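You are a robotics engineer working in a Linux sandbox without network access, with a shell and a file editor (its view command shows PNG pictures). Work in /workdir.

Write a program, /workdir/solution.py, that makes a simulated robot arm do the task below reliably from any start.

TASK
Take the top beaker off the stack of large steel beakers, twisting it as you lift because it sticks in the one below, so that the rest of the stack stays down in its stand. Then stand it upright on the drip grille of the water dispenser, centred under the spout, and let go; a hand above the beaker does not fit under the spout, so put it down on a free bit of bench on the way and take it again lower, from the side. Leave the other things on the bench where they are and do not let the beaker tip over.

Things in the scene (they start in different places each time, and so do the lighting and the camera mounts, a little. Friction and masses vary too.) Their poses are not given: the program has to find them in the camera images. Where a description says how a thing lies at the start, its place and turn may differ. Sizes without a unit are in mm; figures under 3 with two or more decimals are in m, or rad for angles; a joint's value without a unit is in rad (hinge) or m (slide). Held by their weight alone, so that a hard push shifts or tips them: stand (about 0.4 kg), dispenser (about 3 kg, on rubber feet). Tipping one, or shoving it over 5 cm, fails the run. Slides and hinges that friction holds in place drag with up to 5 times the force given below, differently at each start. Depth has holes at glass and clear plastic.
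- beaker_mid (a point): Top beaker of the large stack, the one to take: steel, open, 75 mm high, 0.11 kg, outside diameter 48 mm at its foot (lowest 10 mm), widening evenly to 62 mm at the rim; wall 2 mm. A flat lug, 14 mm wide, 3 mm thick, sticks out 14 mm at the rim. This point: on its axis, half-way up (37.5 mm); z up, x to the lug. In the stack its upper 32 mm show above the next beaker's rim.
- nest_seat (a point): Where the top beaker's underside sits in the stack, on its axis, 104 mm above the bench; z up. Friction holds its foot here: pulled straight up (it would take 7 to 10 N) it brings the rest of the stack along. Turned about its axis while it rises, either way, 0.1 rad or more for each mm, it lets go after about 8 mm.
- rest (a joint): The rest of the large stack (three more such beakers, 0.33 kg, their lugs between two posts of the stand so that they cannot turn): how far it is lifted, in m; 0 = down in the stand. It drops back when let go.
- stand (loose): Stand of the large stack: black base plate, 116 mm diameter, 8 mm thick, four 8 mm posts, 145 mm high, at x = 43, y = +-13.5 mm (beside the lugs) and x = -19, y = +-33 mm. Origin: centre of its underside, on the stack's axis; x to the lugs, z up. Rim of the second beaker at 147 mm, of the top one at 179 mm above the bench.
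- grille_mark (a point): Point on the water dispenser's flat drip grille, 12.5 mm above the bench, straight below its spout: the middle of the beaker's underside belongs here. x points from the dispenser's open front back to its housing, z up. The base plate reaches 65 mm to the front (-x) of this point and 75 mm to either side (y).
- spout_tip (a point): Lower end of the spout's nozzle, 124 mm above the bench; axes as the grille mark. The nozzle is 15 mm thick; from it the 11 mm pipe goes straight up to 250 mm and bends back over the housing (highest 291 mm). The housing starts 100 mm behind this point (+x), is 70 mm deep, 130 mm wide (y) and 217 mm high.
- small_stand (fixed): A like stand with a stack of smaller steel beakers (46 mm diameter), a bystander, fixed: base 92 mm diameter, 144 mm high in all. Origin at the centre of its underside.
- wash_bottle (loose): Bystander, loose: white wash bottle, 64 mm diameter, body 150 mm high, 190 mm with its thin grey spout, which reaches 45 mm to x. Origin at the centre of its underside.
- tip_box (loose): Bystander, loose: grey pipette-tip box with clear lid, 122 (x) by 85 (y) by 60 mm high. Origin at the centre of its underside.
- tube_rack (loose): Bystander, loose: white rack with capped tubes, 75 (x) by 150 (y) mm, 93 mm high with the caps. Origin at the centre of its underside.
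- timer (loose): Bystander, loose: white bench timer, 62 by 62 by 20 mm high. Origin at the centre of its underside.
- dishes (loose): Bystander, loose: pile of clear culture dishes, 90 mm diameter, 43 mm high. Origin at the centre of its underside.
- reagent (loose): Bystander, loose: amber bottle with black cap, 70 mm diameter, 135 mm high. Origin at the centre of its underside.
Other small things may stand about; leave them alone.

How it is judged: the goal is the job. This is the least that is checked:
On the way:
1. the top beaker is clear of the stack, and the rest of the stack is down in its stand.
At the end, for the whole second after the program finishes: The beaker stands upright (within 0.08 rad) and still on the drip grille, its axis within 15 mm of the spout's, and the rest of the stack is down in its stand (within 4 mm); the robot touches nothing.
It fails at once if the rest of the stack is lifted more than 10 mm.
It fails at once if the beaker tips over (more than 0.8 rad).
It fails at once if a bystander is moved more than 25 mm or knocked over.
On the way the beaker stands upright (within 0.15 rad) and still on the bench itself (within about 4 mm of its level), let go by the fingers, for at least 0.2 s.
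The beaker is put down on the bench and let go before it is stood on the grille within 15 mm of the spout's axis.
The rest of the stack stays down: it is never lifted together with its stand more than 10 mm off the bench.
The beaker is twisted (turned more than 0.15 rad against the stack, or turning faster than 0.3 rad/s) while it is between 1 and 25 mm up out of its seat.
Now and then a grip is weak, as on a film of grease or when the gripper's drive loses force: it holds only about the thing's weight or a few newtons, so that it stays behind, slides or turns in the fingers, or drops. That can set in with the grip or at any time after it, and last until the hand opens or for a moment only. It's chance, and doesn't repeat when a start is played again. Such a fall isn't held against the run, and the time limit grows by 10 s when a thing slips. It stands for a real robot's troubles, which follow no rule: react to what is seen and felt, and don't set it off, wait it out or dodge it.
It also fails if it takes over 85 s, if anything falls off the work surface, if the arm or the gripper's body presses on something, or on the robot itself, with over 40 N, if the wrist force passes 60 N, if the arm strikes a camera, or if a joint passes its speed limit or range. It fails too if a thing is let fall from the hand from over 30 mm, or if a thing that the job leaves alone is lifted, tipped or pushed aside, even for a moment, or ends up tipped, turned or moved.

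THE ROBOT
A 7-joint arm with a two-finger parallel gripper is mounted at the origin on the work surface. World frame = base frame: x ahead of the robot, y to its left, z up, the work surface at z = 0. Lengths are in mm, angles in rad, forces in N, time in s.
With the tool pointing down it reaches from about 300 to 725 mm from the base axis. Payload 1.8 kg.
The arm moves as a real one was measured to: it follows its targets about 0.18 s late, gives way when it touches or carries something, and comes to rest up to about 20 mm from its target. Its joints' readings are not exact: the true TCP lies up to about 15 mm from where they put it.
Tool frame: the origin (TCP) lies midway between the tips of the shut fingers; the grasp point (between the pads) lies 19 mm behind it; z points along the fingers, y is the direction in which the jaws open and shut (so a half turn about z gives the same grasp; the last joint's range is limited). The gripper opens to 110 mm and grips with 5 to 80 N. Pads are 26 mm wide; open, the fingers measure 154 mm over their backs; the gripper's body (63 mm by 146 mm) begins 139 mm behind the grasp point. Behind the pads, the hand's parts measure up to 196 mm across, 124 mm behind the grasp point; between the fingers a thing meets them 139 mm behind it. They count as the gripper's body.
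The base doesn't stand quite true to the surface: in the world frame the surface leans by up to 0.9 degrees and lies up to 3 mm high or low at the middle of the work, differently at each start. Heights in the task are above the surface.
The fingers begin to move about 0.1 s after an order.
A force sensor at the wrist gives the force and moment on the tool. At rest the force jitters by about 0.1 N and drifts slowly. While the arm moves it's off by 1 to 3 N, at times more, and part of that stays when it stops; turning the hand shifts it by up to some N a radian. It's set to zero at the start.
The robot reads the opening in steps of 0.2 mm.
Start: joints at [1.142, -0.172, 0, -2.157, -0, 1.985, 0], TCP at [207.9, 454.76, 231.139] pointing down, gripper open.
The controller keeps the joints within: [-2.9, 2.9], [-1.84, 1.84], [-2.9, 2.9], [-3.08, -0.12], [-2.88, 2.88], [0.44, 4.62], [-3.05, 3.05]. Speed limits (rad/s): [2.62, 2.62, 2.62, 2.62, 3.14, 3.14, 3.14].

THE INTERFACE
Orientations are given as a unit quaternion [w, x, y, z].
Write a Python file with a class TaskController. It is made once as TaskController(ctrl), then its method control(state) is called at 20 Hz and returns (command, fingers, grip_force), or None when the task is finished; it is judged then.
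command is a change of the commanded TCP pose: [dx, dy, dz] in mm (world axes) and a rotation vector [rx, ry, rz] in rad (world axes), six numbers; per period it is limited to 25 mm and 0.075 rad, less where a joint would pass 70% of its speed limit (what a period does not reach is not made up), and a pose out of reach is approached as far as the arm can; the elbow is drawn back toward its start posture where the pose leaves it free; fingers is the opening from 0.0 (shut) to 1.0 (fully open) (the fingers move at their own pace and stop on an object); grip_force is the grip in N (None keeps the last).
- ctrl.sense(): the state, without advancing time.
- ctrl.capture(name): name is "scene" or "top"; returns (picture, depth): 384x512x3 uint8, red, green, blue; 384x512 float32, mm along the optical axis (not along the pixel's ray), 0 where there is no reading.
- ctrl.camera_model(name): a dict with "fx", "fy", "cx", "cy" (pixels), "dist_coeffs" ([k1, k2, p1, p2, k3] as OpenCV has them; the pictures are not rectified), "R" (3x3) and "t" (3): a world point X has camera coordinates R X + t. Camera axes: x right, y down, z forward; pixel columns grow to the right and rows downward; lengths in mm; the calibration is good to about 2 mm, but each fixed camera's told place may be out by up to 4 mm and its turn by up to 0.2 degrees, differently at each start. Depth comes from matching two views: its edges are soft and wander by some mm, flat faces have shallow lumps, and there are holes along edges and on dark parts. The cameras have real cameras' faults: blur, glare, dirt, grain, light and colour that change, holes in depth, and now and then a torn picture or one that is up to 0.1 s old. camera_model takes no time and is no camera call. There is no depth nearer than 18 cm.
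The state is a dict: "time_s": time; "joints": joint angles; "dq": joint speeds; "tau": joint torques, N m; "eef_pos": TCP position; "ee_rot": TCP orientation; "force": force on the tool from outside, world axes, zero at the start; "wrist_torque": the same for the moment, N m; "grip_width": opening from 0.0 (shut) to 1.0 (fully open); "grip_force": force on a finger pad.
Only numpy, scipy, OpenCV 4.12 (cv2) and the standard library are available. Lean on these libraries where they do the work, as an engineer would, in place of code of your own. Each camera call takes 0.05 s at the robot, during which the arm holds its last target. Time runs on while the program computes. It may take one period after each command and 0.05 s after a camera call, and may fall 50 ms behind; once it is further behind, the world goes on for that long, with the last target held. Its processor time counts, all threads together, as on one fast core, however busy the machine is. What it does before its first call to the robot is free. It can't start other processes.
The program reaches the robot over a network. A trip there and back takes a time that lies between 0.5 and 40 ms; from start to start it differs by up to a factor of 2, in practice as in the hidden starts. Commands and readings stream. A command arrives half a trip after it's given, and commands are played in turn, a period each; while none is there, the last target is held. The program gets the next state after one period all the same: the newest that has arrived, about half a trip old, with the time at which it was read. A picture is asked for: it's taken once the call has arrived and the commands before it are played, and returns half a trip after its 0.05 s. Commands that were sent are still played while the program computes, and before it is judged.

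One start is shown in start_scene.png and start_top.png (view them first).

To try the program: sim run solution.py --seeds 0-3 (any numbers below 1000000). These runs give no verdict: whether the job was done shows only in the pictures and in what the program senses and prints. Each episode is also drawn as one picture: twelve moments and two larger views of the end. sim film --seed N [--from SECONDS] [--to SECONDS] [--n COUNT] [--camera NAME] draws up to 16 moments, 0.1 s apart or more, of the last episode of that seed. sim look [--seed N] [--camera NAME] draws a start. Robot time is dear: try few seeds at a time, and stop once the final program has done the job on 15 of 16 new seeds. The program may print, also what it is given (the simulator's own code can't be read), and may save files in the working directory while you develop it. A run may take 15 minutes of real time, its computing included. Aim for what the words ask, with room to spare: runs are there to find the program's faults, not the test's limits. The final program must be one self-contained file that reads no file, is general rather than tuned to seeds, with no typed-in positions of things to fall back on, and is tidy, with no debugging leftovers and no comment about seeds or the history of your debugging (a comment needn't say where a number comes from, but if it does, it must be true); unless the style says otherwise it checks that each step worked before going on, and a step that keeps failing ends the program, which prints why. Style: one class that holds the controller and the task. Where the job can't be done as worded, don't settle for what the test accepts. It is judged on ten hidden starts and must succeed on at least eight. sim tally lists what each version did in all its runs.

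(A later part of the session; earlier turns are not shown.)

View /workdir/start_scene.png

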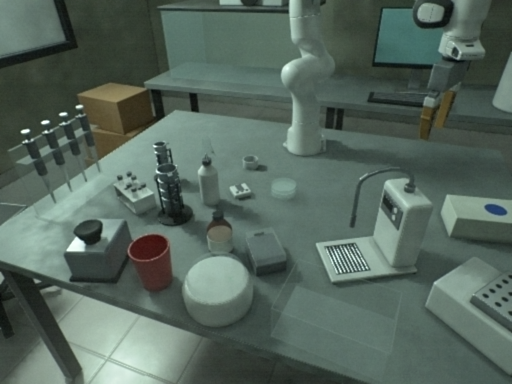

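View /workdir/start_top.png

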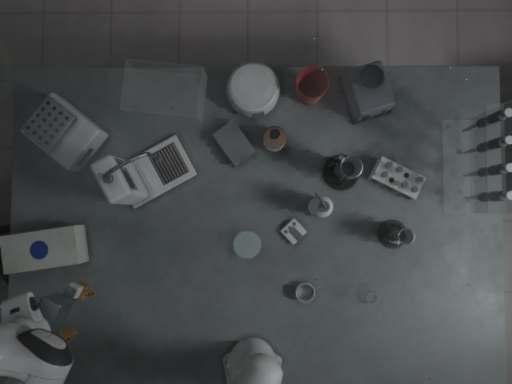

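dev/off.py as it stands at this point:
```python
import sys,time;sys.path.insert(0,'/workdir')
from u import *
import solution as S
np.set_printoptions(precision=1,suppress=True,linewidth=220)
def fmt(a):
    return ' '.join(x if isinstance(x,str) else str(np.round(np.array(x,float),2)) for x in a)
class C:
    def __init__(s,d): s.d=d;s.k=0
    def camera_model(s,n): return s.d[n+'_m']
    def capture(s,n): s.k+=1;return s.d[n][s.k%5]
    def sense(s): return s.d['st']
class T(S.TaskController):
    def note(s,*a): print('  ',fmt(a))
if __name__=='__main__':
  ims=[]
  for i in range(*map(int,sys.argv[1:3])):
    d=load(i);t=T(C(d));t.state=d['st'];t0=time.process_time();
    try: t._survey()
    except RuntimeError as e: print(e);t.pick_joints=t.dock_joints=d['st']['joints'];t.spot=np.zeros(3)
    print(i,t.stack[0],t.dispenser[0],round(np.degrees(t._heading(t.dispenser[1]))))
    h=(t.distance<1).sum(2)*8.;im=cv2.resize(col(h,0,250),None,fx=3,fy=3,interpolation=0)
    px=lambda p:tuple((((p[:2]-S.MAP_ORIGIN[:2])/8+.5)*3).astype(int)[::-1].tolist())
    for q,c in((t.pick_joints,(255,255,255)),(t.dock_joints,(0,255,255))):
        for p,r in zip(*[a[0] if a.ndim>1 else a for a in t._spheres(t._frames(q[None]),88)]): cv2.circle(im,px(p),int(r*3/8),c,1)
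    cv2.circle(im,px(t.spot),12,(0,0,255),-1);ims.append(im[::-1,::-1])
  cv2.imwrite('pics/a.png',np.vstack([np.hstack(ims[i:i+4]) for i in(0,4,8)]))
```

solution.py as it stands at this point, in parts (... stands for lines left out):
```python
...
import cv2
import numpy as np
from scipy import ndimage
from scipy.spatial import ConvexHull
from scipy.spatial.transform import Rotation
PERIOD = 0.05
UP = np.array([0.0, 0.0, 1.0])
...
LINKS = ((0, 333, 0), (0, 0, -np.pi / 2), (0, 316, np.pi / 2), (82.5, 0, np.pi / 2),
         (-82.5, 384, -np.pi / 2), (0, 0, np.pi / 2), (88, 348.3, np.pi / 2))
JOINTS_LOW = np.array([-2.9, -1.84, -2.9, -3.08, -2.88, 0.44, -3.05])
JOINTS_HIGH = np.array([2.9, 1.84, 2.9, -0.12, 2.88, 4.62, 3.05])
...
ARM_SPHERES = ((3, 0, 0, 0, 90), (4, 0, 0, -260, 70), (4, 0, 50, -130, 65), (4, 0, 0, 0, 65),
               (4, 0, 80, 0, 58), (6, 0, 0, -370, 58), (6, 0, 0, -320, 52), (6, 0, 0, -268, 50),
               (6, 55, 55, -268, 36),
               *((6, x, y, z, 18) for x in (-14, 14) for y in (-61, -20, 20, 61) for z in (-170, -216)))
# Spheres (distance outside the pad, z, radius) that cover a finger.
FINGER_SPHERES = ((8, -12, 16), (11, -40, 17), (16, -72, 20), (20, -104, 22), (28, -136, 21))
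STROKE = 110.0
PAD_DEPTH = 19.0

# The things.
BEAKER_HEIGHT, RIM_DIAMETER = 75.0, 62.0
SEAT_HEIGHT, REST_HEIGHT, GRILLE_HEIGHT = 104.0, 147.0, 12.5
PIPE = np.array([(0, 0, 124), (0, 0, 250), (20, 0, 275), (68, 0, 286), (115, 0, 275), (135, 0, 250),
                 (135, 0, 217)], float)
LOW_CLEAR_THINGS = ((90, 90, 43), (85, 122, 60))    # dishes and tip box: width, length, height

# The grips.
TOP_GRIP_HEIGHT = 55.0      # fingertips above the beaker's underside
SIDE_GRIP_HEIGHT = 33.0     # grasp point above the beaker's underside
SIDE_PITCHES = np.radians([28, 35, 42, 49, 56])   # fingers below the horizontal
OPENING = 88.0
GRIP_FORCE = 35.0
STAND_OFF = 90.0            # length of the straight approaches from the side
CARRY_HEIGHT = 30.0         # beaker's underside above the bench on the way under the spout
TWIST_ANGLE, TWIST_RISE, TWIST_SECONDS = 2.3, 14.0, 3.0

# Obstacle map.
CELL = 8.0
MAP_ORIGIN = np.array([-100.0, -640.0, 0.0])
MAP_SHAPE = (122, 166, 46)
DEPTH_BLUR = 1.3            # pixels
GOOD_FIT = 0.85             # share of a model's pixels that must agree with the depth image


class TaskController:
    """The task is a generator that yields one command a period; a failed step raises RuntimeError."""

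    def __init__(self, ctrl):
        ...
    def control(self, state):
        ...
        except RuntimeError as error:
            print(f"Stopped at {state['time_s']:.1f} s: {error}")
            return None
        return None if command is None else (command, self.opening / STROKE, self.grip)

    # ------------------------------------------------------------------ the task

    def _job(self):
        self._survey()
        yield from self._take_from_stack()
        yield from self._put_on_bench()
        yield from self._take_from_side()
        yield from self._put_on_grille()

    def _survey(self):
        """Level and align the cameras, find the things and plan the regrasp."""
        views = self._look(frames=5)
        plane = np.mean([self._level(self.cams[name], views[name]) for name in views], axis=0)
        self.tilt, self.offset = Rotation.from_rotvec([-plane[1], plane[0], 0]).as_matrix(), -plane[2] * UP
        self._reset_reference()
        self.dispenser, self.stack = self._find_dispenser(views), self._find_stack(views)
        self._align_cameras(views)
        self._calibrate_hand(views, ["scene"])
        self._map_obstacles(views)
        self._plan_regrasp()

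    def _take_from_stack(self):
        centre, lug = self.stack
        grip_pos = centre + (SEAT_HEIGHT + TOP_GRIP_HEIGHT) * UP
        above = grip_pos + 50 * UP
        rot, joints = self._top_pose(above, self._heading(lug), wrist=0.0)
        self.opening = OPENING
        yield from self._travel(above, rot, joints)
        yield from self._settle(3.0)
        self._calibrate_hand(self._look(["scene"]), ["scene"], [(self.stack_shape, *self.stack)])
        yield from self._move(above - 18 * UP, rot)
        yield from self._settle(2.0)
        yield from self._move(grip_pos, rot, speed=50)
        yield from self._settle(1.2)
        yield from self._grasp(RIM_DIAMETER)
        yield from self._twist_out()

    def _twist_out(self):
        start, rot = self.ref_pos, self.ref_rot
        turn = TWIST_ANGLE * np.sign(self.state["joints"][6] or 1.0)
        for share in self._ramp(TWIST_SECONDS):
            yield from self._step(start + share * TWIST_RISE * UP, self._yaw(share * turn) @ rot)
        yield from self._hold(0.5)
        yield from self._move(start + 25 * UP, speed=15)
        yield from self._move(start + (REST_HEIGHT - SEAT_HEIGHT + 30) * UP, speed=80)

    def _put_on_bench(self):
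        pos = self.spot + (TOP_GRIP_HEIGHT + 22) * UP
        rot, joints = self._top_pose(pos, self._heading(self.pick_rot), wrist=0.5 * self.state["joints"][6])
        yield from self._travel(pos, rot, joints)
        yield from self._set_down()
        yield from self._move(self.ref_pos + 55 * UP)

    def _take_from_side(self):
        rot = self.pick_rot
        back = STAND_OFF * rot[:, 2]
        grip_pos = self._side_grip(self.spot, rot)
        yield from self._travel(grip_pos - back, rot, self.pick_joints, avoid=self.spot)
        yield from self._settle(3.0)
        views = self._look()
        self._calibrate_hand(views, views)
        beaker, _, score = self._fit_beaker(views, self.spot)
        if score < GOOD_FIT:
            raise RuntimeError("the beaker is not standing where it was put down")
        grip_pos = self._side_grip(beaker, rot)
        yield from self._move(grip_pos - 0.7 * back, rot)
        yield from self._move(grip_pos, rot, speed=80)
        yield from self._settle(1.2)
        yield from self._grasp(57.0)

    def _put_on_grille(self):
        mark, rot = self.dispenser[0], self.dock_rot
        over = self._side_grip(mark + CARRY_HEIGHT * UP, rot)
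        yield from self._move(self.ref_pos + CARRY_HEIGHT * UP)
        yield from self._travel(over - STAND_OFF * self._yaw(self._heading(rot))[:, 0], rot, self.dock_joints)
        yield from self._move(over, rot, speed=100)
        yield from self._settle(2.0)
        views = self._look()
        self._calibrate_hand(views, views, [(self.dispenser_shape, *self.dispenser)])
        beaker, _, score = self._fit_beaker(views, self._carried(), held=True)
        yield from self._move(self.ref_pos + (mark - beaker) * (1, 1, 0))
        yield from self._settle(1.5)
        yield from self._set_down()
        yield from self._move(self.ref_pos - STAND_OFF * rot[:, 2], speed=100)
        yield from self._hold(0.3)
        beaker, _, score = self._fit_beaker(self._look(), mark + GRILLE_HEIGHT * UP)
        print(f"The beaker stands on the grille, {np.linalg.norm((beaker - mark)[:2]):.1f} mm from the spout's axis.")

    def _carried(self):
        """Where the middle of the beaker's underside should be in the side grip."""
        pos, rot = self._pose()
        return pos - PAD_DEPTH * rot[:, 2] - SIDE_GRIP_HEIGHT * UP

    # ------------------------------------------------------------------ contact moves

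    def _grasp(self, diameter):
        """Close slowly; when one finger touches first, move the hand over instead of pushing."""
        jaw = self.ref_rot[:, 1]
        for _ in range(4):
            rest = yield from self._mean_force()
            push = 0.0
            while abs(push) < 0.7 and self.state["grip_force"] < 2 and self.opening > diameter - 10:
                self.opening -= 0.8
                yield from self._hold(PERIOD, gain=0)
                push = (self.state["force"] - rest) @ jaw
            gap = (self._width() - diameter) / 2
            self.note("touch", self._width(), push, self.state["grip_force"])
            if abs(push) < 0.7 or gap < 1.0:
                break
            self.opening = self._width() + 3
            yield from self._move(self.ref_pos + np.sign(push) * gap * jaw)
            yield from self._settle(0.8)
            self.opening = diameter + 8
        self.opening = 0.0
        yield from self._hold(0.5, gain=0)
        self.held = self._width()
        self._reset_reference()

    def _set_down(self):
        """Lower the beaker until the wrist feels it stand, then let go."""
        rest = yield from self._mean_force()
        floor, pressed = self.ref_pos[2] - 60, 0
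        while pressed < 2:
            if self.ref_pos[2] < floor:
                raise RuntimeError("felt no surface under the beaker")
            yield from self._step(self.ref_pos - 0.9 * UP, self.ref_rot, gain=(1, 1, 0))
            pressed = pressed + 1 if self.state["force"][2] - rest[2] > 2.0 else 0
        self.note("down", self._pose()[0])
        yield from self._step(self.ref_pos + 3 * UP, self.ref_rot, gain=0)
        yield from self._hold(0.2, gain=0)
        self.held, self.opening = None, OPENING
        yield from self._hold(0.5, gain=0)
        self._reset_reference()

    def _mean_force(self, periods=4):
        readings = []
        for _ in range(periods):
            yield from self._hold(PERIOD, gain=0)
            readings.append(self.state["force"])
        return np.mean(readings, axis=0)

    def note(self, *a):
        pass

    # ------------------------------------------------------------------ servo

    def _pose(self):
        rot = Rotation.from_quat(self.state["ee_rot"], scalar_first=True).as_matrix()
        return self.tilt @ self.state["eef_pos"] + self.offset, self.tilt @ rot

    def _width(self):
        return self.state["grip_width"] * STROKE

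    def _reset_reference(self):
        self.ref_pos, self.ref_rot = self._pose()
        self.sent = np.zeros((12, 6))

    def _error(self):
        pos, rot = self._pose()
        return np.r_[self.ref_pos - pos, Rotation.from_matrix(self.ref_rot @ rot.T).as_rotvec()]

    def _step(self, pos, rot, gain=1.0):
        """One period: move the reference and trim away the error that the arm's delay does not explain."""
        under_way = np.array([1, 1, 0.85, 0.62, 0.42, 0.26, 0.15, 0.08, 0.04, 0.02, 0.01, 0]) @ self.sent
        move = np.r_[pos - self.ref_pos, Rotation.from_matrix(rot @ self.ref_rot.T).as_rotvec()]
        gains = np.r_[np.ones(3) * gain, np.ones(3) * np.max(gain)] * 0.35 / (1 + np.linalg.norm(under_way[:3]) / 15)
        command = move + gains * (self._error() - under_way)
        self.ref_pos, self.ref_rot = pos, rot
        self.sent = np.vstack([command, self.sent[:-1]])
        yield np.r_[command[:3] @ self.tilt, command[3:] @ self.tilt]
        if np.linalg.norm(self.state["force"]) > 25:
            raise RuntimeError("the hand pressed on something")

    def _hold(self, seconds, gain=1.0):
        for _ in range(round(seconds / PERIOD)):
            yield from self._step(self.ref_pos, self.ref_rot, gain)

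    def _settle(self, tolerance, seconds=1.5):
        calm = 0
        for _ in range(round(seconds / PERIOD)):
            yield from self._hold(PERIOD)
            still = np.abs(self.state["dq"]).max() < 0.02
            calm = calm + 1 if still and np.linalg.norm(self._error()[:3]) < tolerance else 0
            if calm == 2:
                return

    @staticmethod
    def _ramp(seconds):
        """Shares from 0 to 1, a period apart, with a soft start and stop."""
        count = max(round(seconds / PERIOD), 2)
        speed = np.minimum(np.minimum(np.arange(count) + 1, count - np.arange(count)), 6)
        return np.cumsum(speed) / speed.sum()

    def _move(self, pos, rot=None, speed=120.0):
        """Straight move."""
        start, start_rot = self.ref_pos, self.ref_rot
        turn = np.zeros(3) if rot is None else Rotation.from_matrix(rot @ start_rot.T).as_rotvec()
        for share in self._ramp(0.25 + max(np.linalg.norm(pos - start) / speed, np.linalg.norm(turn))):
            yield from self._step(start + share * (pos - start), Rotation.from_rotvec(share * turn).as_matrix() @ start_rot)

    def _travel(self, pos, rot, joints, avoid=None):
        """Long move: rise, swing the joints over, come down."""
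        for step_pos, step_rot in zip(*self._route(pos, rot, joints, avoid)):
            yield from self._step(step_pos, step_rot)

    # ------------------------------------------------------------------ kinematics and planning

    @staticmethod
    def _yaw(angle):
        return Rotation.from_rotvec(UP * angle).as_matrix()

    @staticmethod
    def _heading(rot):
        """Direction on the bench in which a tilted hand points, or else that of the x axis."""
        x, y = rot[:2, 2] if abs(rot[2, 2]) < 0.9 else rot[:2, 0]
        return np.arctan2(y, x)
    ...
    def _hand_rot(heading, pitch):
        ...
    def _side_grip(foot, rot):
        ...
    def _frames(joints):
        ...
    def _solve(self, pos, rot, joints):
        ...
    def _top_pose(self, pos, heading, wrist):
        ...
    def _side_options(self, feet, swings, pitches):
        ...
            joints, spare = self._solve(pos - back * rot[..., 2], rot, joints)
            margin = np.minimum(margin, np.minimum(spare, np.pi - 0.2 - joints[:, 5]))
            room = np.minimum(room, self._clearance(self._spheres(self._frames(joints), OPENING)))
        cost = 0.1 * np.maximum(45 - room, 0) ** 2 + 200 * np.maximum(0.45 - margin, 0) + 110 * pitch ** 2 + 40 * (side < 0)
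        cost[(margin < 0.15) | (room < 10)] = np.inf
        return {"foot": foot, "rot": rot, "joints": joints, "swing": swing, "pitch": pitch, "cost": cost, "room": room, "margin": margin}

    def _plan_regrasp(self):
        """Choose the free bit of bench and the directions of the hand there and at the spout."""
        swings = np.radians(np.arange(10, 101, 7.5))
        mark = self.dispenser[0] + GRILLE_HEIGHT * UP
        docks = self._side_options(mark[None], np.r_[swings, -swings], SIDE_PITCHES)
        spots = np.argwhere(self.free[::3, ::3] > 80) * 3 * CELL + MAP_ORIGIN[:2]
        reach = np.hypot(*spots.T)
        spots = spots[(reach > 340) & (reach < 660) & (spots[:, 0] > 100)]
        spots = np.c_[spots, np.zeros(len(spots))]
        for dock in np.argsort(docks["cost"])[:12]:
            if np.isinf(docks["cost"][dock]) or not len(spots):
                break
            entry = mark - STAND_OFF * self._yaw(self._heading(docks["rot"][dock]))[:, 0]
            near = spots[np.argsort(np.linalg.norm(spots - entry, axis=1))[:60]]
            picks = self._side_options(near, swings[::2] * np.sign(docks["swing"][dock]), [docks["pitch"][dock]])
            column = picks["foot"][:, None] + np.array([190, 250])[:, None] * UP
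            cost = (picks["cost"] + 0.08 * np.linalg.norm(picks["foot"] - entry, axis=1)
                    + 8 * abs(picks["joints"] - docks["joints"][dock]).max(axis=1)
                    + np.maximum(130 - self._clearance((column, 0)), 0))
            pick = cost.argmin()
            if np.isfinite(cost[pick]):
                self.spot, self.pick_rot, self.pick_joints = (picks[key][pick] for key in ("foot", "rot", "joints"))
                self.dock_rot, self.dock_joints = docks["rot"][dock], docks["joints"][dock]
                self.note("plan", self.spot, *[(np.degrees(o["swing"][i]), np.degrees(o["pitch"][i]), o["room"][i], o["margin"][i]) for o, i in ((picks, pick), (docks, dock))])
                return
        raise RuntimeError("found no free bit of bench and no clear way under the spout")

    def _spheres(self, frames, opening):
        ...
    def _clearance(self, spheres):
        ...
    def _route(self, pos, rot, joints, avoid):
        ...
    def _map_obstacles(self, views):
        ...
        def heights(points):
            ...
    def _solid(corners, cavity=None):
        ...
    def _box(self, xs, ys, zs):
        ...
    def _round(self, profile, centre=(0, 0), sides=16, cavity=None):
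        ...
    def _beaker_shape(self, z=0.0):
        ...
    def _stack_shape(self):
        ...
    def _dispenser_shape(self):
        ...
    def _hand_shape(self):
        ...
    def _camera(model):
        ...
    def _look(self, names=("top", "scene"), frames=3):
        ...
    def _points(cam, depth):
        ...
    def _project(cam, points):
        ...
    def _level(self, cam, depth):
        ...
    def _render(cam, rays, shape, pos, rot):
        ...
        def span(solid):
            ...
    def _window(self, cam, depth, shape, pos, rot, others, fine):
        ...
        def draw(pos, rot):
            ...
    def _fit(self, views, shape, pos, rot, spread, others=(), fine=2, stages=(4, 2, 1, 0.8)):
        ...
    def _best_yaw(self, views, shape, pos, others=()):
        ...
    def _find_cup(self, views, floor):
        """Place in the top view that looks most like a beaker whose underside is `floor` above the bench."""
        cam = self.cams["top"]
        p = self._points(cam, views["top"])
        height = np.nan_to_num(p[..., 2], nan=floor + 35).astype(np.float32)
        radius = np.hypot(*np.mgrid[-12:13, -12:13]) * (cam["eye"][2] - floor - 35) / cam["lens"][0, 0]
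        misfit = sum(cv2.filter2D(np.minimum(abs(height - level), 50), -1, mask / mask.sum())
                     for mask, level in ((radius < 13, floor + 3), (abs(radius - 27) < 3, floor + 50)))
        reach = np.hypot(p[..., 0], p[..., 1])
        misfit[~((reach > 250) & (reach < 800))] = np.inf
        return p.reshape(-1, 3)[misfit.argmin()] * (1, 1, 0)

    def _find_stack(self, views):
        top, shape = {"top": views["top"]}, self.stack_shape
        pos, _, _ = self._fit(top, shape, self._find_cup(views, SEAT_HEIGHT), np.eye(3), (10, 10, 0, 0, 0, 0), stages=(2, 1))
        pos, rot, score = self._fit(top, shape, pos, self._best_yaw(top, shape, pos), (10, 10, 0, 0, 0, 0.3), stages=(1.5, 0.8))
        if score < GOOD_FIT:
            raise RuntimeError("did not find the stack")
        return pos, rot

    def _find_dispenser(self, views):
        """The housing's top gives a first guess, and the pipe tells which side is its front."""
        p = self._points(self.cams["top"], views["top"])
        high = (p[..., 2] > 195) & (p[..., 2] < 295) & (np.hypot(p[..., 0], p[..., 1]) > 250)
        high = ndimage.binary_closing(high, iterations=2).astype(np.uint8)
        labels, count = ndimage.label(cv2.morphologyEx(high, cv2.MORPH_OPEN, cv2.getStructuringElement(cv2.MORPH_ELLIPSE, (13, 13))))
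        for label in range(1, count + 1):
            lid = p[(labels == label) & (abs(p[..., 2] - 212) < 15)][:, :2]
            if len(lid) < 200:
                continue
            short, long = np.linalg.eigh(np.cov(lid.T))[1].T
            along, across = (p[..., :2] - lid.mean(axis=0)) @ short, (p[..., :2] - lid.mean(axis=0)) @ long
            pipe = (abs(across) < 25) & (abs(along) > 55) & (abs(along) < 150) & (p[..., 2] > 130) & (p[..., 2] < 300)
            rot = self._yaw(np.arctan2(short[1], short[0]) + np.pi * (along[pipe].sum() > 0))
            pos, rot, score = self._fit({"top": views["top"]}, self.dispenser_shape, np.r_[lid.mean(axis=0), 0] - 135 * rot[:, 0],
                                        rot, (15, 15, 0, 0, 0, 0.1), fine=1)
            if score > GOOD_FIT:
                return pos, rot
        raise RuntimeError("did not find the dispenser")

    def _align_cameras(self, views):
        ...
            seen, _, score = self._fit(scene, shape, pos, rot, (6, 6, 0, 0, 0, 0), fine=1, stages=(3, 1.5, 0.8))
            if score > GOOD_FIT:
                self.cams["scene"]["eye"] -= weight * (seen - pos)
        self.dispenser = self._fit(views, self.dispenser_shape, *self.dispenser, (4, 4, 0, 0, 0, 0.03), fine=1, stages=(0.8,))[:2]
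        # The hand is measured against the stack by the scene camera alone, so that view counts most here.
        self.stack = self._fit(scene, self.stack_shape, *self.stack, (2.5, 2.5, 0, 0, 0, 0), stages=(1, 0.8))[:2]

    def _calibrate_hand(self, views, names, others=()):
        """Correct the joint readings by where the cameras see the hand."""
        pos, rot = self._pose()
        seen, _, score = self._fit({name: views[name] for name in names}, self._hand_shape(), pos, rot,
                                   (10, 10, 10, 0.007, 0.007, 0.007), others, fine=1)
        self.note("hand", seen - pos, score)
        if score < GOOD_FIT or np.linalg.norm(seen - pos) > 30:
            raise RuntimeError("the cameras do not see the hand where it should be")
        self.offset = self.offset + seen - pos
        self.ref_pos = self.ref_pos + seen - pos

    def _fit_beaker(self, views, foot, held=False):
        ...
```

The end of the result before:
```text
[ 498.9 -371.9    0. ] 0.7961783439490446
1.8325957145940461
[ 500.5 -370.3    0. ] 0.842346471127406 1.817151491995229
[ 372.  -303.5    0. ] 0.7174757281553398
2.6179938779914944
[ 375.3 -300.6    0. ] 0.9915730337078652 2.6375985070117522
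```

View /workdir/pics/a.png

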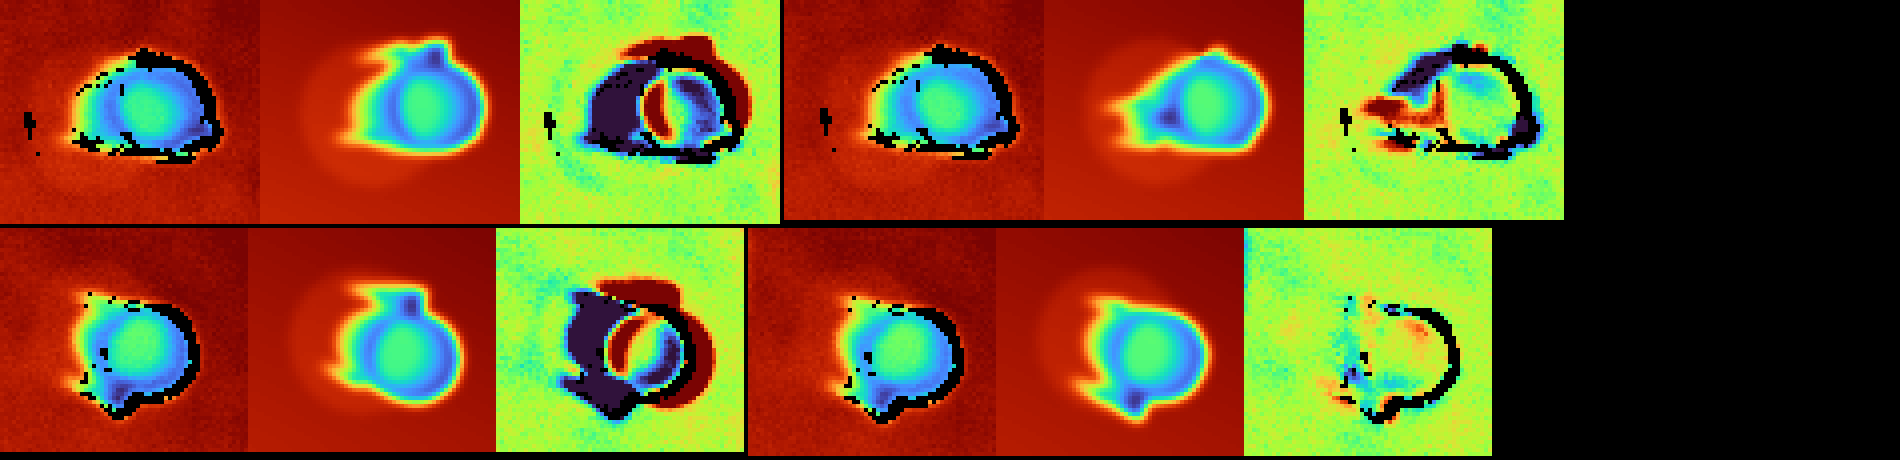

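```bash
cd /workdir; python3 - <<'E'
s=open('solution.py').read()
a=s.index("    def _job(self):");b=s.index("    def _mean_force(")
s=s[:a]+'''    def _job(self):
        """Do the step that suits where the beaker is; after a mishap, look for it and go on from there."""
        self._survey()
        for _ in range(ATTEMPTS):
            done = True
            if self.beaker[0][2] > SEAT_HEIGHT / 2 or not self._plan_regrasp(self.beaker[0]):
                done = yield from self._move_to_bench()
            if done and (yield from self._move_to_grille()):
                return
            yield from self._recover()
        raise RuntimeError(f"the beaker was lost {ATTEMPTS} times")

    def _survey(self):
        """Level and align the cameras, find the things and map the bench."""
        views = self._look(frames=5)
        plane = np.mean([self._level(self.cams[name], views[name]) for name in views], axis=0)
        self.tilt, self.offset = Rotation.from_rotvec([-plane[1], plane[0], 0]).as_matrix(), -plane[2] * UP
        self._reset_reference()
        self.lookout = (self.ref_pos, self.ref_rot, np.array(self.state["joints"]))
        self.dispenser, self.stack = self._find_dispenser(views), self._find_stack(views)
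        self._align_cameras(views)
        self.beaker = (self.stack[0] + SEAT_HEIGHT * UP, self.stack[1])
        self._calibrate_hand(views)
        self._map_obstacles(views)

    def _move_to_bench(self):
        """Take the beaker from above and stand it on the free bit of bench."""
        if not self._plan_regrasp():
            raise RuntimeError("found no free bit of bench with a clear way under the spout")
        foot, lug = self.beaker
        grip_pos = foot + TOP_GRIP_HEIGHT * UP
        rot, joints = self._top_pose(grip_pos + 55 * UP, self._heading(lug), wrist=0.0)
        self.opening = OPENING
        yield from self._travel(grip_pos + 55 * UP, rot, joints)
        yield from self._settle(4.0)
        self._calibrate_hand(self._look(["scene"]))
        yield from self._move(grip_pos + 33 * UP, rot)
        yield from self._settle(2.5)
        yield from self._move(grip_pos, rot, speed=45)
        yield from self._settle(1.2)
        if not (yield from self._grasp(TOP_GRIP_WIDTH)):
            return False
        if foot[2] > SEAT_HEIGHT / 2 and not (yield from self._twist_out()):
            return False
        pos = self.spot + (TOP_GRIP_HEIGHT + 22) * UP
        rot, joints = self._top_pose(pos, self._heading(self.pick_rot), wrist=0.5 * self.state["joints"][6])
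        if not (yield from self._carry(self._travel(pos, rot, joints))) or not (yield from self._set_down()):
            return False
        self.beaker = (self.spot, rot)
        yield from self._move(self.ref_pos * (1, 1, 0) + (BEAKER_HEIGHT + 35) * UP, speed=70)
        return True

    def _twist_out(self):
        """Turn the beaker while raising it slowly, check that it has let go and lift it clear."""
        start, rest = self.ref_pos, (yield from self._mean_force())
        sense, rate, load = np.sign(self.state["joints"][6]) or 1.0, 0.0, 0.0
        for _ in range(round(8 / PERIOD)):
            risen = self._pose()[0][2] - start[2]
            if risen > TWIST_RISE or not self._holding():
                break
            if -sense * self.state["joints"][6] > 2.3:
                sense = -sense
            rate += np.clip(sense * TWIST_RATE - rate, -0.2, 0.2)
            load += 0.4 * (rest[2] - self.state["force"][2] - load)
            # The target first runs ahead to take up the arm's slack, and waits if the stack is pulled at.
            speed = 14.0 if risen < 0.5 and load < 1.3 else TWIST_SPEED * np.clip(4.0 - load, 0, 1)
            speed *= (rate / TWIST_RATE) ** 2
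            yield from self._step(self.ref_pos + speed * PERIOD * UP, self._yaw(rate * PERIOD) @ self.ref_rot, gain=(1, 1, 0))
        yield from self._move(self.ref_pos, self._yaw(0.1 * sense) @ self.ref_rot, gain=(1, 1, 0))
        yield from self._hold(0.3, gain=(1, 1, 0))
        self.ref_pos = np.r_[self.ref_pos[:2], self._pose()[0][2]]
        views = self._look(["scene"])
        foot, _, score = self._fit_beaker(views, self._pose()[0] - TOP_GRIP_HEIGHT * UP, spread_z=8)
        if not self._holding() or (score > GOOD_FIT and foot[2] < SEAT_HEIGHT + TWIST_RISE - 7):
            return False

        rest = yield from self._mean_force()
        for command in self._move(self.ref_pos + 9 * UP, speed=12):
            yield command
            if rest[2] - self.state["force"][2] > 2.3:
                yield from self._move(self.ref_pos - 9 * UP, gain=0)
                return False
        return (yield from self._carry(self._move(start * (1, 1, 0) + (REST_HEIGHT + TOP_GRIP_HEIGHT + 28) * UP, speed=70)))

    def _move_to_grille(self):
        """Take the beaker low, from the side, and stand it under the spout."""
        foot, rot = self.beaker[0], self.pick_rot
        back = STAND_OFF * rot[:, 2]
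        self.opening = OPENING
        yield from self._travel(self._side_grip(foot, rot) - back, rot, self.pick_joints, avoid=foot)
        yield from self._settle(4.0)
        views = self._look()
        self._calibrate_hand(views)
        foot, _, score = self._fit_beaker(views, foot)
        if score < GOOD_FIT:
            return False
        yield from self._move(self._side_grip(foot, rot) - 0.75 * back, rot)
        yield from self._settle(3.0, seconds=0.6)
        yield from self._move(self._side_grip(foot, rot), rot, speed=60)
        yield from self._settle(1.5)
        if not (yield from self._grasp(SIDE_GRIP_WIDTH)) or not (yield from self._carry(self._bring_under_spout())):
            return False

        mark = self.dispenser[0] + GRILLE_HEIGHT * UP
        views = self._look()
        self._calibrate_hand(views)
        pos, rot = self._pose()
        foot, _, score = self._fit_beaker(views, pos - self._side_grip(0, rot), spread_z=5)
        if score > GOOD_FIT:
            yield from self._move(self.ref_pos + (pos - self.ref_pos + mark - foot) * (1, 1, 0))
            yield from self._settle(1.5)
        if not (yield from self._set_down()):
            return False
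        yield from self._back_off()
        foot, _, score = self._fit_beaker(self._look(), mark)
        miss = np.linalg.norm(foot - mark)
        if score < GOOD_FIT or miss > 9:
            return False
        print(f"The beaker stands on the grille, {miss:.1f} mm from the spout's axis.")
        return True

    def _bring_under_spout(self):
        rot = self.dock_rot
        over = self._side_grip(self.dispenser[0] + CARRY_HEIGHT * UP, rot)
        yield from self._move(self.ref_pos + CARRY_HEIGHT * UP, speed=50)
        yield from self._settle(6.0, seconds=0.4)
        yield from self._travel(over - STAND_OFF * self._yaw(self._heading(rot))[:, 0], rot, self.dock_joints)
        yield from self._settle(5.0, seconds=0.6)
        yield from self._move(over, rot, speed=90)
        yield from self._settle(2.5)

    def _back_off(self):
        """Draw the open fingers off the beaker, along their length."""
        start, along = self.ref_pos, self.ref_rot[:, 2]
        yield from self._move(start - 40 * along, speed=45)
        yield from self._move(start - STAND_OFF * along, speed=100)
        yield from self._hold(0.3)

    def _recover(self):
        """Let go, clear the cameras' view and find the beaker again."""
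        self.note("recover")
        if self._holding():
            yield from self._set_down()
        self.held, self.opening = None, OPENING
        yield from self._hold(0.5, gain=0)
        self._reset_reference()
        yield from self._back_off()
        yield from self._travel(*self.lookout)
        yield from self._settle(10.0)
        self.beaker = self._find_beaker(self._look(frames=5))

    # ------------------------------------------------------------------ contact moves

    def _grasp(self, width):
        """Close slowly; when one finger touches first, move the hand over instead of pushing."""
        jaw = self.ref_rot[:, 1]
        for _ in range(3):
            rest = yield from self._mean_force()
            push = 0.0
            while abs(push) < 0.7 and self.state["grip_force"] < 2 and self.opening > width - 8:
                self.opening -= 0.9
                yield from self._hold(PERIOD, gain=0)
                push = (self.state["force"] - rest) @ jaw
            gap = (self._width() - width) / 2
            self.note("touch", self._width(), push, self.state["grip_force"])
            if abs(push) < 0.7 or gap < 2.5:
                break
            self.opening = self._width() + 2
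            yield from self._move(self.ref_pos + np.sign(push) * gap * jaw)
            yield from self._settle(0.8)
        self.opening = 0.0
        yield from self._hold(0.4, gain=0)
        self._reset_reference()
        self.note("grip", self._width(), self.state["grip_force"])
        self.held = self._width() if abs(self._width() - width) < 6 else None
        return self._holding()

    def _holding(self):
        return self.held is not None and self._width() > self.held - 6

    def _carry(self, commands):
        """Play a move for as long as the beaker is held, and tell whether it still is."""
        for command in commands:
            yield command
            if not self._holding():
                return False
        return True

    def _set_down(self):
        """Lower the beaker until the wrist feels it stand, then let go."""
        yield from self._settle(3.0, seconds=0.6)
        rest = yield from self._mean_force()
        floor, pressed = self.ref_pos[2] - 60, 0
        while pressed < 2:
            if not self._holding():
                return False
            if self.ref_pos[2] < floor:
                raise RuntimeError("felt no surface under the beaker")
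            yield from self._step(self.ref_pos - 0.9 * UP, self.ref_rot, gain=(1, 1, 0))
            pressed = pressed + 1 if self.state["force"][2] - rest[2] > 2.0 else 0
        self.note("down", self._pose()[0])
        yield from self._step(self.ref_pos + 3 * UP, self.ref_rot, gain=0)
        yield from self._hold(0.2, gain=0)
        self.held, self.opening = None, OPENING
        yield from self._hold(0.5, gain=0)
        self._reset_reference()
        return True

'''+s[b:]
s=s.replace("def _move(self, pos, rot=None, speed=120.0):","def _move(self, pos, rot=None, speed=120.0, gain=1.0):").replace("as_matrix() @ start_rot)","as_matrix() @ start_rot, gain)")
s=s.replace("TWIST_ANGLE, TWIST_RISE, TWIST_SECONDS = 2.3, 14.0, 3.0","TWIST_RATE, TWIST_SPEED, TWIST_RISE = 1.0, 5.0, 13.0    # rad/s, mm/s, mm\nATTEMPTS = 4")
s=s.replace("OPENING = 88.0","TOP_GRIP_WIDTH, SIDE_GRIP_WIDTH = 59.0, 53.0    # openings at which the pads press on the beaker\nOPENING = 90.0")
s=s.replace("BEAKER_HEIGHT, RIM_DIAMETER = 75.0, 62.0\nSEAT_HEIGHT, REST_HEIGHT, GRILLE_HEIGHT = 104.0","BEAKER_HEIGHT, SEAT_HEIGHT, REST_HEIGHT, GRILLE_HEIGHT = 75.0, 104.0")

a=s.index("    def _plan_regrasp(");b=s.index("        for dock in np.argsort")
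s=s[:a]+'''    def _plan_regrasp(self, foot=None):
        """Choose the hand's directions at the beaker and at the spout; False if there is no way.

        The beaker stands at `foot`, or else a free bit of bench is chosen for it as well.
        """
        swings = np.radians(np.arange(10, 101, 7.5))
        mark = self.dispenser[0] + GRILLE_HEIGHT * UP
        docks = self._side_options(mark[None], np.r_[swings, -swings], SIDE_PITCHES)
        if foot is None:
            spots = np.argwhere(self.free[::3, ::3] > 80) * 3 * CELL + MAP_ORIGIN[:2]
            reach = np.hypot(*spots.T)
            spots = spots[(reach > 340) & (reach < 660) & (spots[:, 0] > 100)]
            spots = np.c_[spots, np.zeros(len(spots))]
        else:
            spots = foot[None]
'''+s[b:]
s=s.replace("""                return
        raise RuntimeError("found no free bit of bench and no clear way under the spout")""","""                return True
        return False""")
s=s.replace("swings[::2] * np.sign","swings[2::2] * np.sign")
s=s.replace('''        return p.reshape(-1, 3)[misfit.argmin()] * (1, 1, 0)
''','''        ray = p.reshape(-1, 3)[misfit.argmin()] - cam["eye"]
        return (cam["eye"] + ray * (floor + 35 - cam["eye"][2]) / ray[2]) * (1, 1, 0)
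''')
a=s.index("    def _find_stack(");b=s.index("    def _find_dispenser(")
s=s[:a]+'''    def _find_stack(self, views):
        top, shape, pos = {"top": views["top"]}, self.stack_shape, self._find_cup(views, SEAT_HEIGHT)
        fits = [self._fit(top, shape, pos, self._yaw(angle), (10, 10, 0, 0, 0, 0.4), fine=1, stages=(2, 1))
                for angle in np.arange(6) * np.pi / 3]
        pos = max(fits, key=lambda fit: fit[2])[0]
        pos, rot, score = self._fit(top, shape, pos, self._best_yaw(top, shape, pos), (10, 10, 0, 0, 0, 0.3), stages=(1.5, 0.8))
        self.note("stack", pos, self._heading(rot), score)
        if score < GOOD_FIT:
            raise RuntimeError("did not find the stack")
        return pos, rot

    def _find_beaker(self, views):
        """Pose of the beaker after a mishap: still in the stack, or standing on the bench or the grille."""
        foot, rot, score = self._fit_beaker(views, self.stack[0] + SEAT_HEIGHT * UP, spread_z=5)
        if score > GOOD_FIT and foot[2] > SEAT_HEIGHT - 12:
            return foot, rot
        foot = self._find_cup(views, 0)
        x, y, _ = (foot - self.dispenser[0]) @ self.dispenser[1]
        foot, rot, score = self._fit_beaker(views, foot + GRILLE_HEIGHT * UP * (-65 < x < 100 and abs(y) < 75))
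        if score < GOOD_FIT:
            raise RuntimeError("the beaker is not standing upright anywhere in view")
        return foot, rot

'''+s[b:]
a=s.index("    def _calibrate_hand(")
s=s[:a]+'''    def _fixtures(self):
        return [(self.stack_shape[:-2], *self.stack), (self.dispenser_shape, *self.dispenser)]

    def _calibrate_hand(self, views):
        """Correct the joint readings by where the cameras see the hand."""
        pos, rot = self._pose()
        if rot[2, 2] < -0.9:
            views = {"scene": views["scene"]}       # the arm hides a hand that points down from the top camera
        seen, _, score = self._fit(views, self._hand_shape(), pos, rot, (10, 10, 10, 0.007, 0.007, 0.007),
                                   self._fixtures() + [(self.beaker_shape, *self.beaker)] * (self.held is None), fine=1)
        self.note("hand", seen - pos, score)
        if score < FAIR_FIT or np.linalg.norm(seen - pos) > 30:
            raise RuntimeError("the cameras do not see the hand where it should be")
        self.offset = self.offset + seen - pos
        self.ref_pos = self.ref_pos + seen - pos

    def _fit_beaker(self, views, foot, spread_z=0):
        """Pose of the upright beaker near `foot` and how well it fits; the lug shows only from the top."""
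        others = self._fixtures() + [(self._hand_shape(), *self._pose())]
        guess = foot
        foot, rot, score = self._fit(views, self.beaker_shape[:1], foot, np.eye(3), (10, 10, spread_z, 0, 0, 0), others)
        if "top" in views:
            rot = self._best_yaw(views, self.beaker_shape, foot, others)
        self.note("beaker", foot, foot - guess, self._heading(rot), score)
        return foot, rot, score
'''
s=s.replace("GOOD_FIT = 0.85             # share","GOOD_FIT, FAIR_FIT = 0.85, 0.65     # shares")
open('solution.py','w').write(s)
s=open('dev/off.py').read()
s=s.replace("try: t._survey()","try: t._survey();assert t._plan_regrasp()").replace("except RuntimeError as e: print(e)","except Exception as e: print(repr(e))")
open('dev/off.py','w').write(s)
E
export OMP_NUM_THREADS=1 OPENBLAS_NUM_THREADS=1; python3 dev/off.py 0 48 | paste - - - - | sed 's/  */ /g'
```

```text
 stack [531.1 -28.7 0. ] 1.8 0.91	 hand [ 0.6 0.8 -1.2] 0.95	 plan [332. 296. 0.] [55. 28. 47.6 0.5] [40. 28. 35.5 0.5]	0 [530.8 -29.1 0. ] [492.2 317.4 0. ] 97
 stack [552.2 -94.4 0. ] -0.32 0.93	 hand [-10.6 4.6 -4. ] 0.95	 plan [308. 152. 0.] [70. 28. 37.8 0.4] [47.5 28. 28.4 0.5]	1 [552.4 -96.2 0. ] [504. 196.8 0. ] 135
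 stack [ 552.3 -270.1 0. ] -2.86 0.98	 hand [-1.7 0.8 -3.5] 0.95	 plan [356. 296. 0.] [55. 28. 51.6 0.5] [32.5 28. 44.6 0.5]	2 [ 553.1 -271. 0. ] [530.4 324.2 0. ] 101
 stack [ 620.2 -147.3 0. ] -2.01 0.98	 hand [-4.6 -3.9 -5.1] 0.92	 plan [356. 368. 0.] [55. 28. 51.5 0.6] [32.5 28. 34.8 0.6]	3 [ 621.5 -146.2 0. ] [587.4 263.4 0. ] 102
 stack [681.3 -93.1 0. ] -2.04 1.0	 hand [-8.6 -2. -2.4] 0.94	 plan [356. 152. 0.] [85. 56. 45.8 0.5] [70. 56. 30.5 0.6]	4 [682.4 -91.7 0. ] [536.6 202.7 0. ] 100
 stack [ 543.6 -393.1 0. ] -2.49 0.99	 hand [-5.4 -2.9 -1.5] 0.92	 plan [524. 200. 0.] [40. 28. 41.9 0.5] [47.5 28. 49.8 0.8]	5 [ 545.4 -391.5 0. ] [547.8 369. 0. ] 109
 stack [ 386. -433.5 0. ] 1.13 0.99	 hand [-10.8 -2.5 -2.9] 0.93	 plan [356. 176. 0.] [85. 42. 44.9 0.6] [85. 42. 39.7 1. ]	6 [ 386.4 -433.9 0. ] [544. 192.9 0. ] 107
 stack [ 674.8 -120.3 0. ] 2.12 0.99	 hand [-7.9 -3. -1.2] 0.94	 plan [284. 224. 0.] [70. 28. 39.2 0.5] [47.5 28. 37.3 0.5]	7 [ 673.5 -121. 0. ] [461.5 306. 0. ] 107
 stack [ 442.4 -382.8 0. ] -0.97 0.98	 hand [-7. -1.6 -2.8] 0.94	 plan [428. 200. 0.] [55. 28. 43.6 0.5] [32.5 28. 26.2 0.6]	8 [ 443.1 -383.5 0. ] [571.9 302.6 0. ] 130
 stack [ 468.1 -330.5 0. ] 2.27 1.0	 hand [-1.9 -0.1 -1.9] 0.96	 plan [380. 200. 0.] [70. 28. 52.9 0.6] [55. 28. 36.6 0.8]	9 [ 470. -332.1 0. ] [532.7 293.4 0. ] 128
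 stack [524.7 2.8 0. ] 2.61 0.97	 hand [-4.5 0.2 -3.5] 0.93	 plan [452. 248. 0.] [55. 49. 42.1 0.5] [47.5 49. 42.6 0.4]	10 [525.2 1.4 0. ] [607.8 289. 0. ] 103
 stack [ 338.4 -307.9 0. ] -2.01 0.99	 hand [-11.3 -1.2 -1.3] 0.93	 plan [236. 272. 0.] [70. 28. 80.3 0.5] [55. 28. 60.8 0.6]	11 [ 338.3 -307.2 0. ] [407.2 312. 0. ] 99
 stack [646.7 -93.8 0. ] -2.03 0.99	 hand [-4.2 0.9 -6.6] 0.91	 plan [212. 296. 0.] [70. 28. 45.6 0.5] [62.5 28. 35.6 0.8]	12 [647.5 -92.7 0. ] [489.7 208.9 0. ] 104
 stack [ 615.1 -108.9 0. ] -2.94 0.94	 hand [-5.4 0.5 -5.5] 0.94	 plan [308. 224. 0.] [70. 28. 42.6 0.5] [40. 28. 40.5 0.5]	13 [ 615.5 -108.4 0. ] [494.8 283.9 0. ] 109
 stack [ 315.4 -329.1 0. ] 0.81 0.98	 hand [-9. -1.3 0. ] 0.94	 plan [428. 272. 0.] [55. 28. 46. 0.6] [47.5 28. 35.9 0.7]	14 [ 315.9 -329.2 0. ] [610.8 366.9 0. ] 131
 stack [ 381.3 -326.2 0. ] -0.59 0.98	 hand [-5.3 -0.3 0.6] 0.94	 plan [380. 176. 0.] [85. 42. 43.6 0.7] [70. 42. 43.8 0.8]	15 [ 380.5 -328.6 0. ] [556.4 241.1 0. ] 99
 stack [ 571.5 -239. 0. ] 2.46 0.96	 hand [-6.7 -4. -4.1] 0.92	 plan [452. 200. 0.] [55. 28. 48.5 0.6] [47.5 28. 36.7 0.8]	16 [ 571.7 -239.3 0. ] [618.1 239.8 0. ] 111
 stack [ 391.9 -308.4 0. ] 0.74 0.99	 hand [-11.3 0.1 -1.8] 0.92	 plan [476. 152. 0.] [55. 42. 50.3 0.5] [55. 42. 25.9 0.6]	17 [ 393.7 -308.8 0. ] [624.5 222. 0. ] 113
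 stack [ 345.1 -392.6 0. ] -0.07 0.99	 hand [-5.6 0.8 -7.9] 0.92	 plan [452. 152. 0.] [70. 35. 44. 0.7] [62.5 35. 36.3 0.8]	18 [ 344.6 -390.9 0. ] [604.6 220.5 0. ] 101
 stack [ 343. -418.9 0. ] 0.24 1.0	 hand [-4.6 1.5 -2.4] 0.94	 plan [308. 224. 0.] [70. 28. 61.8 0.5] [47.5 28. 58.3 0.6]	19 [ 342.5 -419.3 0. ] [457.5 326.8 0. ] 100
 stack [ 375.5 -300.5 0. ] 2.64 0.99	 hand [-6.5 -4.2 -0.6] 0.92	 plan [308. 176. 0.] [70. 28. 42.2 0.5] [47.5 28. 32.4 0.6]	20 [ 375.3 -299.9 0. ] [520.6 206. 0. ] 118
 stack [ 501. -366.6 0. ] -2.1 0.99	 hand [-1.2 0.9 -0.8] 0.94	 plan [ 116. -424. 0.] [100. 28. 71.8 1. ] [70. 28. 42.4 0.7]	21 [ 500.1 -366. 0. ] [450.7 136.4 0. ] 101
 stack [ 443.5 -373.2 0. ] 2.13 0.98	 hand [-6.2 -1.7 -3. ] 0.95	 plan [380. 296. 0.] [55. 28. 47.6 0.5] [47.5 28. 35.4 0.7]	22 [ 443.5 -370.3 0. ] [611.3 336.5 0. ] 123
 stack [ 645.5 -284.7 0. ] -1.9 1.0	 hand [-7. -3.2 -2.7] 0.94	 plan [308. 224. 0.] [70. 28. 48.9 0.5] [47.5 28. 43.9 0.6]	23 [ 646.6 -285.1 0. ] [518.3 222.8 0. ] 102
 stack [ 640. -221.4 0. ] -2.93 0.99	 hand [-8.6 1.6 -3.4] 0.93	 plan [308. 224. 0.] [70. 28. 48.9 0.5] [47.5 28. 41.7 0.5]	24 [ 639.7 -221.1 0. ] [455.9 298.6 0. ] 118
 stack [ 569.5 -207.9 0. ] 1.43 1.0	 hand [-8.3 -0.5 -2.5] 0.93	 plan [308. 200. 0.] [70. 28. 66.7 0.5] [47.5 28. 48.2 0.5]	25 [ 568.7 -209.1 0. ] [440.2 313.2 0. ] 113
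 stack [ 506.3 -333.6 0. ] -1.99 0.98	 hand [-9.1 -2.5 -1.7] 0.94	 plan [356. 200. 0.] [85. 35. 47.8 0.7] [62.5 35. 36.6 0.8]	26 [ 507.2 -334.5 0. ] [597.1 235.6 0. ] 126
 stack [ 563.2 -251.9 0. ] -1.97 0.95	 hand [-5.9 -2. -3.7] 0.93	 plan [548. 176. 0.] [55. 28. 39.8 0.7] [47.5 28. 46.5 0.8]	27 [ 563.5 -253.3 0. ] [580.9 346. 0. ] 110
 stack [505.5 -64.9 0. ] 3.14 0.99	 hand [-9.5 1.4 -0.1] 0.94	 plan [356. 272. 0.] [55. 28. 42.5 0.5] [25. 28. 34.6 0.5]	28 [505.2 -65.4 0. ] [585.5 276.4 0. ] 99
 stack [ 573.3 -317.6 0. ] -1.29 1.0	 hand [-8.1 0.9 -6.6] 0.91	 plan [308. 224. 0.] [70. 28. 41.7 0.5] [40. 28. 35.6 0.5]	29 [ 572.4 -318. 0. ] [534.3 236.6 0. ] 108
 stack [ 532.1 -274. 0. ] -2.16 0.98	 hand [-9.9 -1.1 -3.6] 0.91	 plan [404. 224. 0.] [55. 28. 44. 0.5] [25. 28. 27.7 0.5]	30 [ 531.4 -275.8 0. ] [587.7 279.4 0. ] 121
 stack [605.6 -68.1 0. ] -1.86 0.98	 hand [-1.1 -1.4 -0.3] 0.93	 plan [356. 200. 0.] [85. 56. 46.2 0.5] [77.5 56. 32.6 0.7]	31 [606.4 -68. 0. ] [499.7 284.6 0. ] 116
 stack [ 472.6 -262.1 0. ] -3.06 0.97	 hand [-7.8 3.9 2.8] 0.95	 plan [356. 272. 0.] [55. 28. 54.5 0.5] [32.5 28. 35.8 0.4]	32 [ 472.7 -264.8 0. ] [520.7 311.3 0. ] 108
 stack [ 557.5 -304.5 0. ] -0.11 1.0	 hand [-4.8 0.7 -1.3] 0.95	 plan [308. 248. 0.] [70. 28. 42.6 0.5] [47.5 28. 46.1 0.6]	33 [ 556.6 -304.4 0. ] [464.5 307.1 0. ] 108
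 stack [ 319.7 -348.1 0. ] 2.06 0.99	 hand [-7.3 -4.8 -1.3] 0.93	 plan [ 140. -328. 0.] [100. 28. 81.3 0.8] [62.5 28. 43.8 0.7]	34 [ 321.2 -347. 0. ] [441.8 228.7 0. ] 124
 stack [ 315.3 -311.3 0. ] 2.19 0.99	 hand [-5.8 -0.2 -2.9] 0.93	 plan [452. 224. 0.] [55. 28. 41.6 0.6] [62.5 28. 38.7 0.9]	35 [ 313.8 -309.4 0. ] [571.4 342.6 0. ] 135
 stack [ 624.2 -143.6 0. ] 2.26 0.98	 hand [-8.6 -0.1 -3.2] 0.93	 plan [356. 176. 0.] [70. 28. 47.2 0.6] [47.5 28. 41. 0.6]	36 [ 623.2 -144.3 0. ] [517.7 236. 0. ] 113
 stack [ 575.7 -286.5 0. ] -2.72 0.99	 hand [-3.7 -1.1 -7.5] 0.93	 plan [236. 248. 0.] [70. 28. 53.2 0.4] [55. 28. 35.4 0.7]	37 [ 574.1 -284.9 0. ] [491.9 229.6 0. ] 125
 stack [ 362.5 -413.3 0. ] -0.53 0.98	 hand [-5.7 0.5 -3.5] 0.93	 plan [ 212. -304. 0.] [100. 28. 55.2 0.9] [62.5 28. 38.1 0.7]	38 [ 363.5 -413.7 0. ] [496.5 165.8 0. ] 123
 stack [ 393.6 -233. 0. ] -1.36 0.97	 hand [-7.5 -0.1 -7. ] 0.92	 plan [356. 224. 0.] [70. 28. 40.8 0.6] [47.5 28. 45.9 0.6]	39 [ 393.4 -232.2 0. ] [507.9 295.9 0. ] 109
 stack [ 324. -361.4 0. ] -1.55 0.99	 hand [-10.1 -4.1 -1.3] 0.95	 plan [308. 224. 0.] [70. 28. 44.9 0.5] [47.5 28. 38.3 0.5]	40 [ 325. -361.4 0. ] [469.1 241.9 0. ] 100
 stack [ 370.1 -243.4 0. ] 0.59 0.94	 hand [-9. 0.8 -0.7] 0.94	 plan [428. 248. 0.] [55. 28. 42. 0.6] [40. 28. 31.8 0.7]	41 [ 370.3 -241.3 0. ] [575.5 357.9 0. ] 130
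 stack [ 590.2 -152.6 0. ] 1.55 1.0	 hand [-7.3 0.1 -3.5] 0.93	 plan [188. 296. 0.] [55. 28. 45.5 0.3] [47.5 28. 30.4 0.5]	42 [ 592.7 -155.7 0. ] [515.2 127.7 0. ] 125
 stack [ 616.7 -304.1 0. ] -1.81 0.99	 hand [-9.3 -1.5 -1.5] 0.94	 plan [308. 224. 0.] [70. 28. 50.3 0.5] [32.5 28. 27. 0.5]	43 [ 616.7 -304.2 0. ] [565.4 251.1 0. ] 131
 stack [ 699.3 -169.4 0. ] -0.85 0.99	 hand [-5.3 -0.7 -5.1] 0.92	 plan [212. 272. 0.] [70. 28. 47.5 0.4] [47.5 28. 26.6 0.6]	44 [ 700.2 -169.9 0. ] [523.8 223.6 0. ] 136
 stack [ 510.5 -322.4 0. ] 0.85 1.0	 hand [-4.7 -1.9 -2.6] 0.94	 plan [428. 248. 0.] [55. 28. 54.3 0.6] [47.5 28. 35.4 0.8]	45 [ 510.9 -322.4 0. ] [544.9 367.7 0. ] 130
 stack [ 651.2 -212.2 0. ] 1.68 0.96	 hand [-4.7 -1.1 -7. ] 0.94	 plan [332. 80. 0.] [85. 28. 47.1 0.6] [62.5 28. 37. 0.8]	46 [ 651.2 -211.5 0. ] [511.3 124.1 0. ] 123
 stack [ 622. -262.1 0. ] 2.42 1.0	 hand [-2.2 0.4 -2.6] 0.96	 plan [404. 248. 0.] [55. 28. 50.4 0.5] [47.5 28. 46.2 0.8]	47 [ 623.3 -262.6 0. ] [561. 316.4 0. ] 102
```

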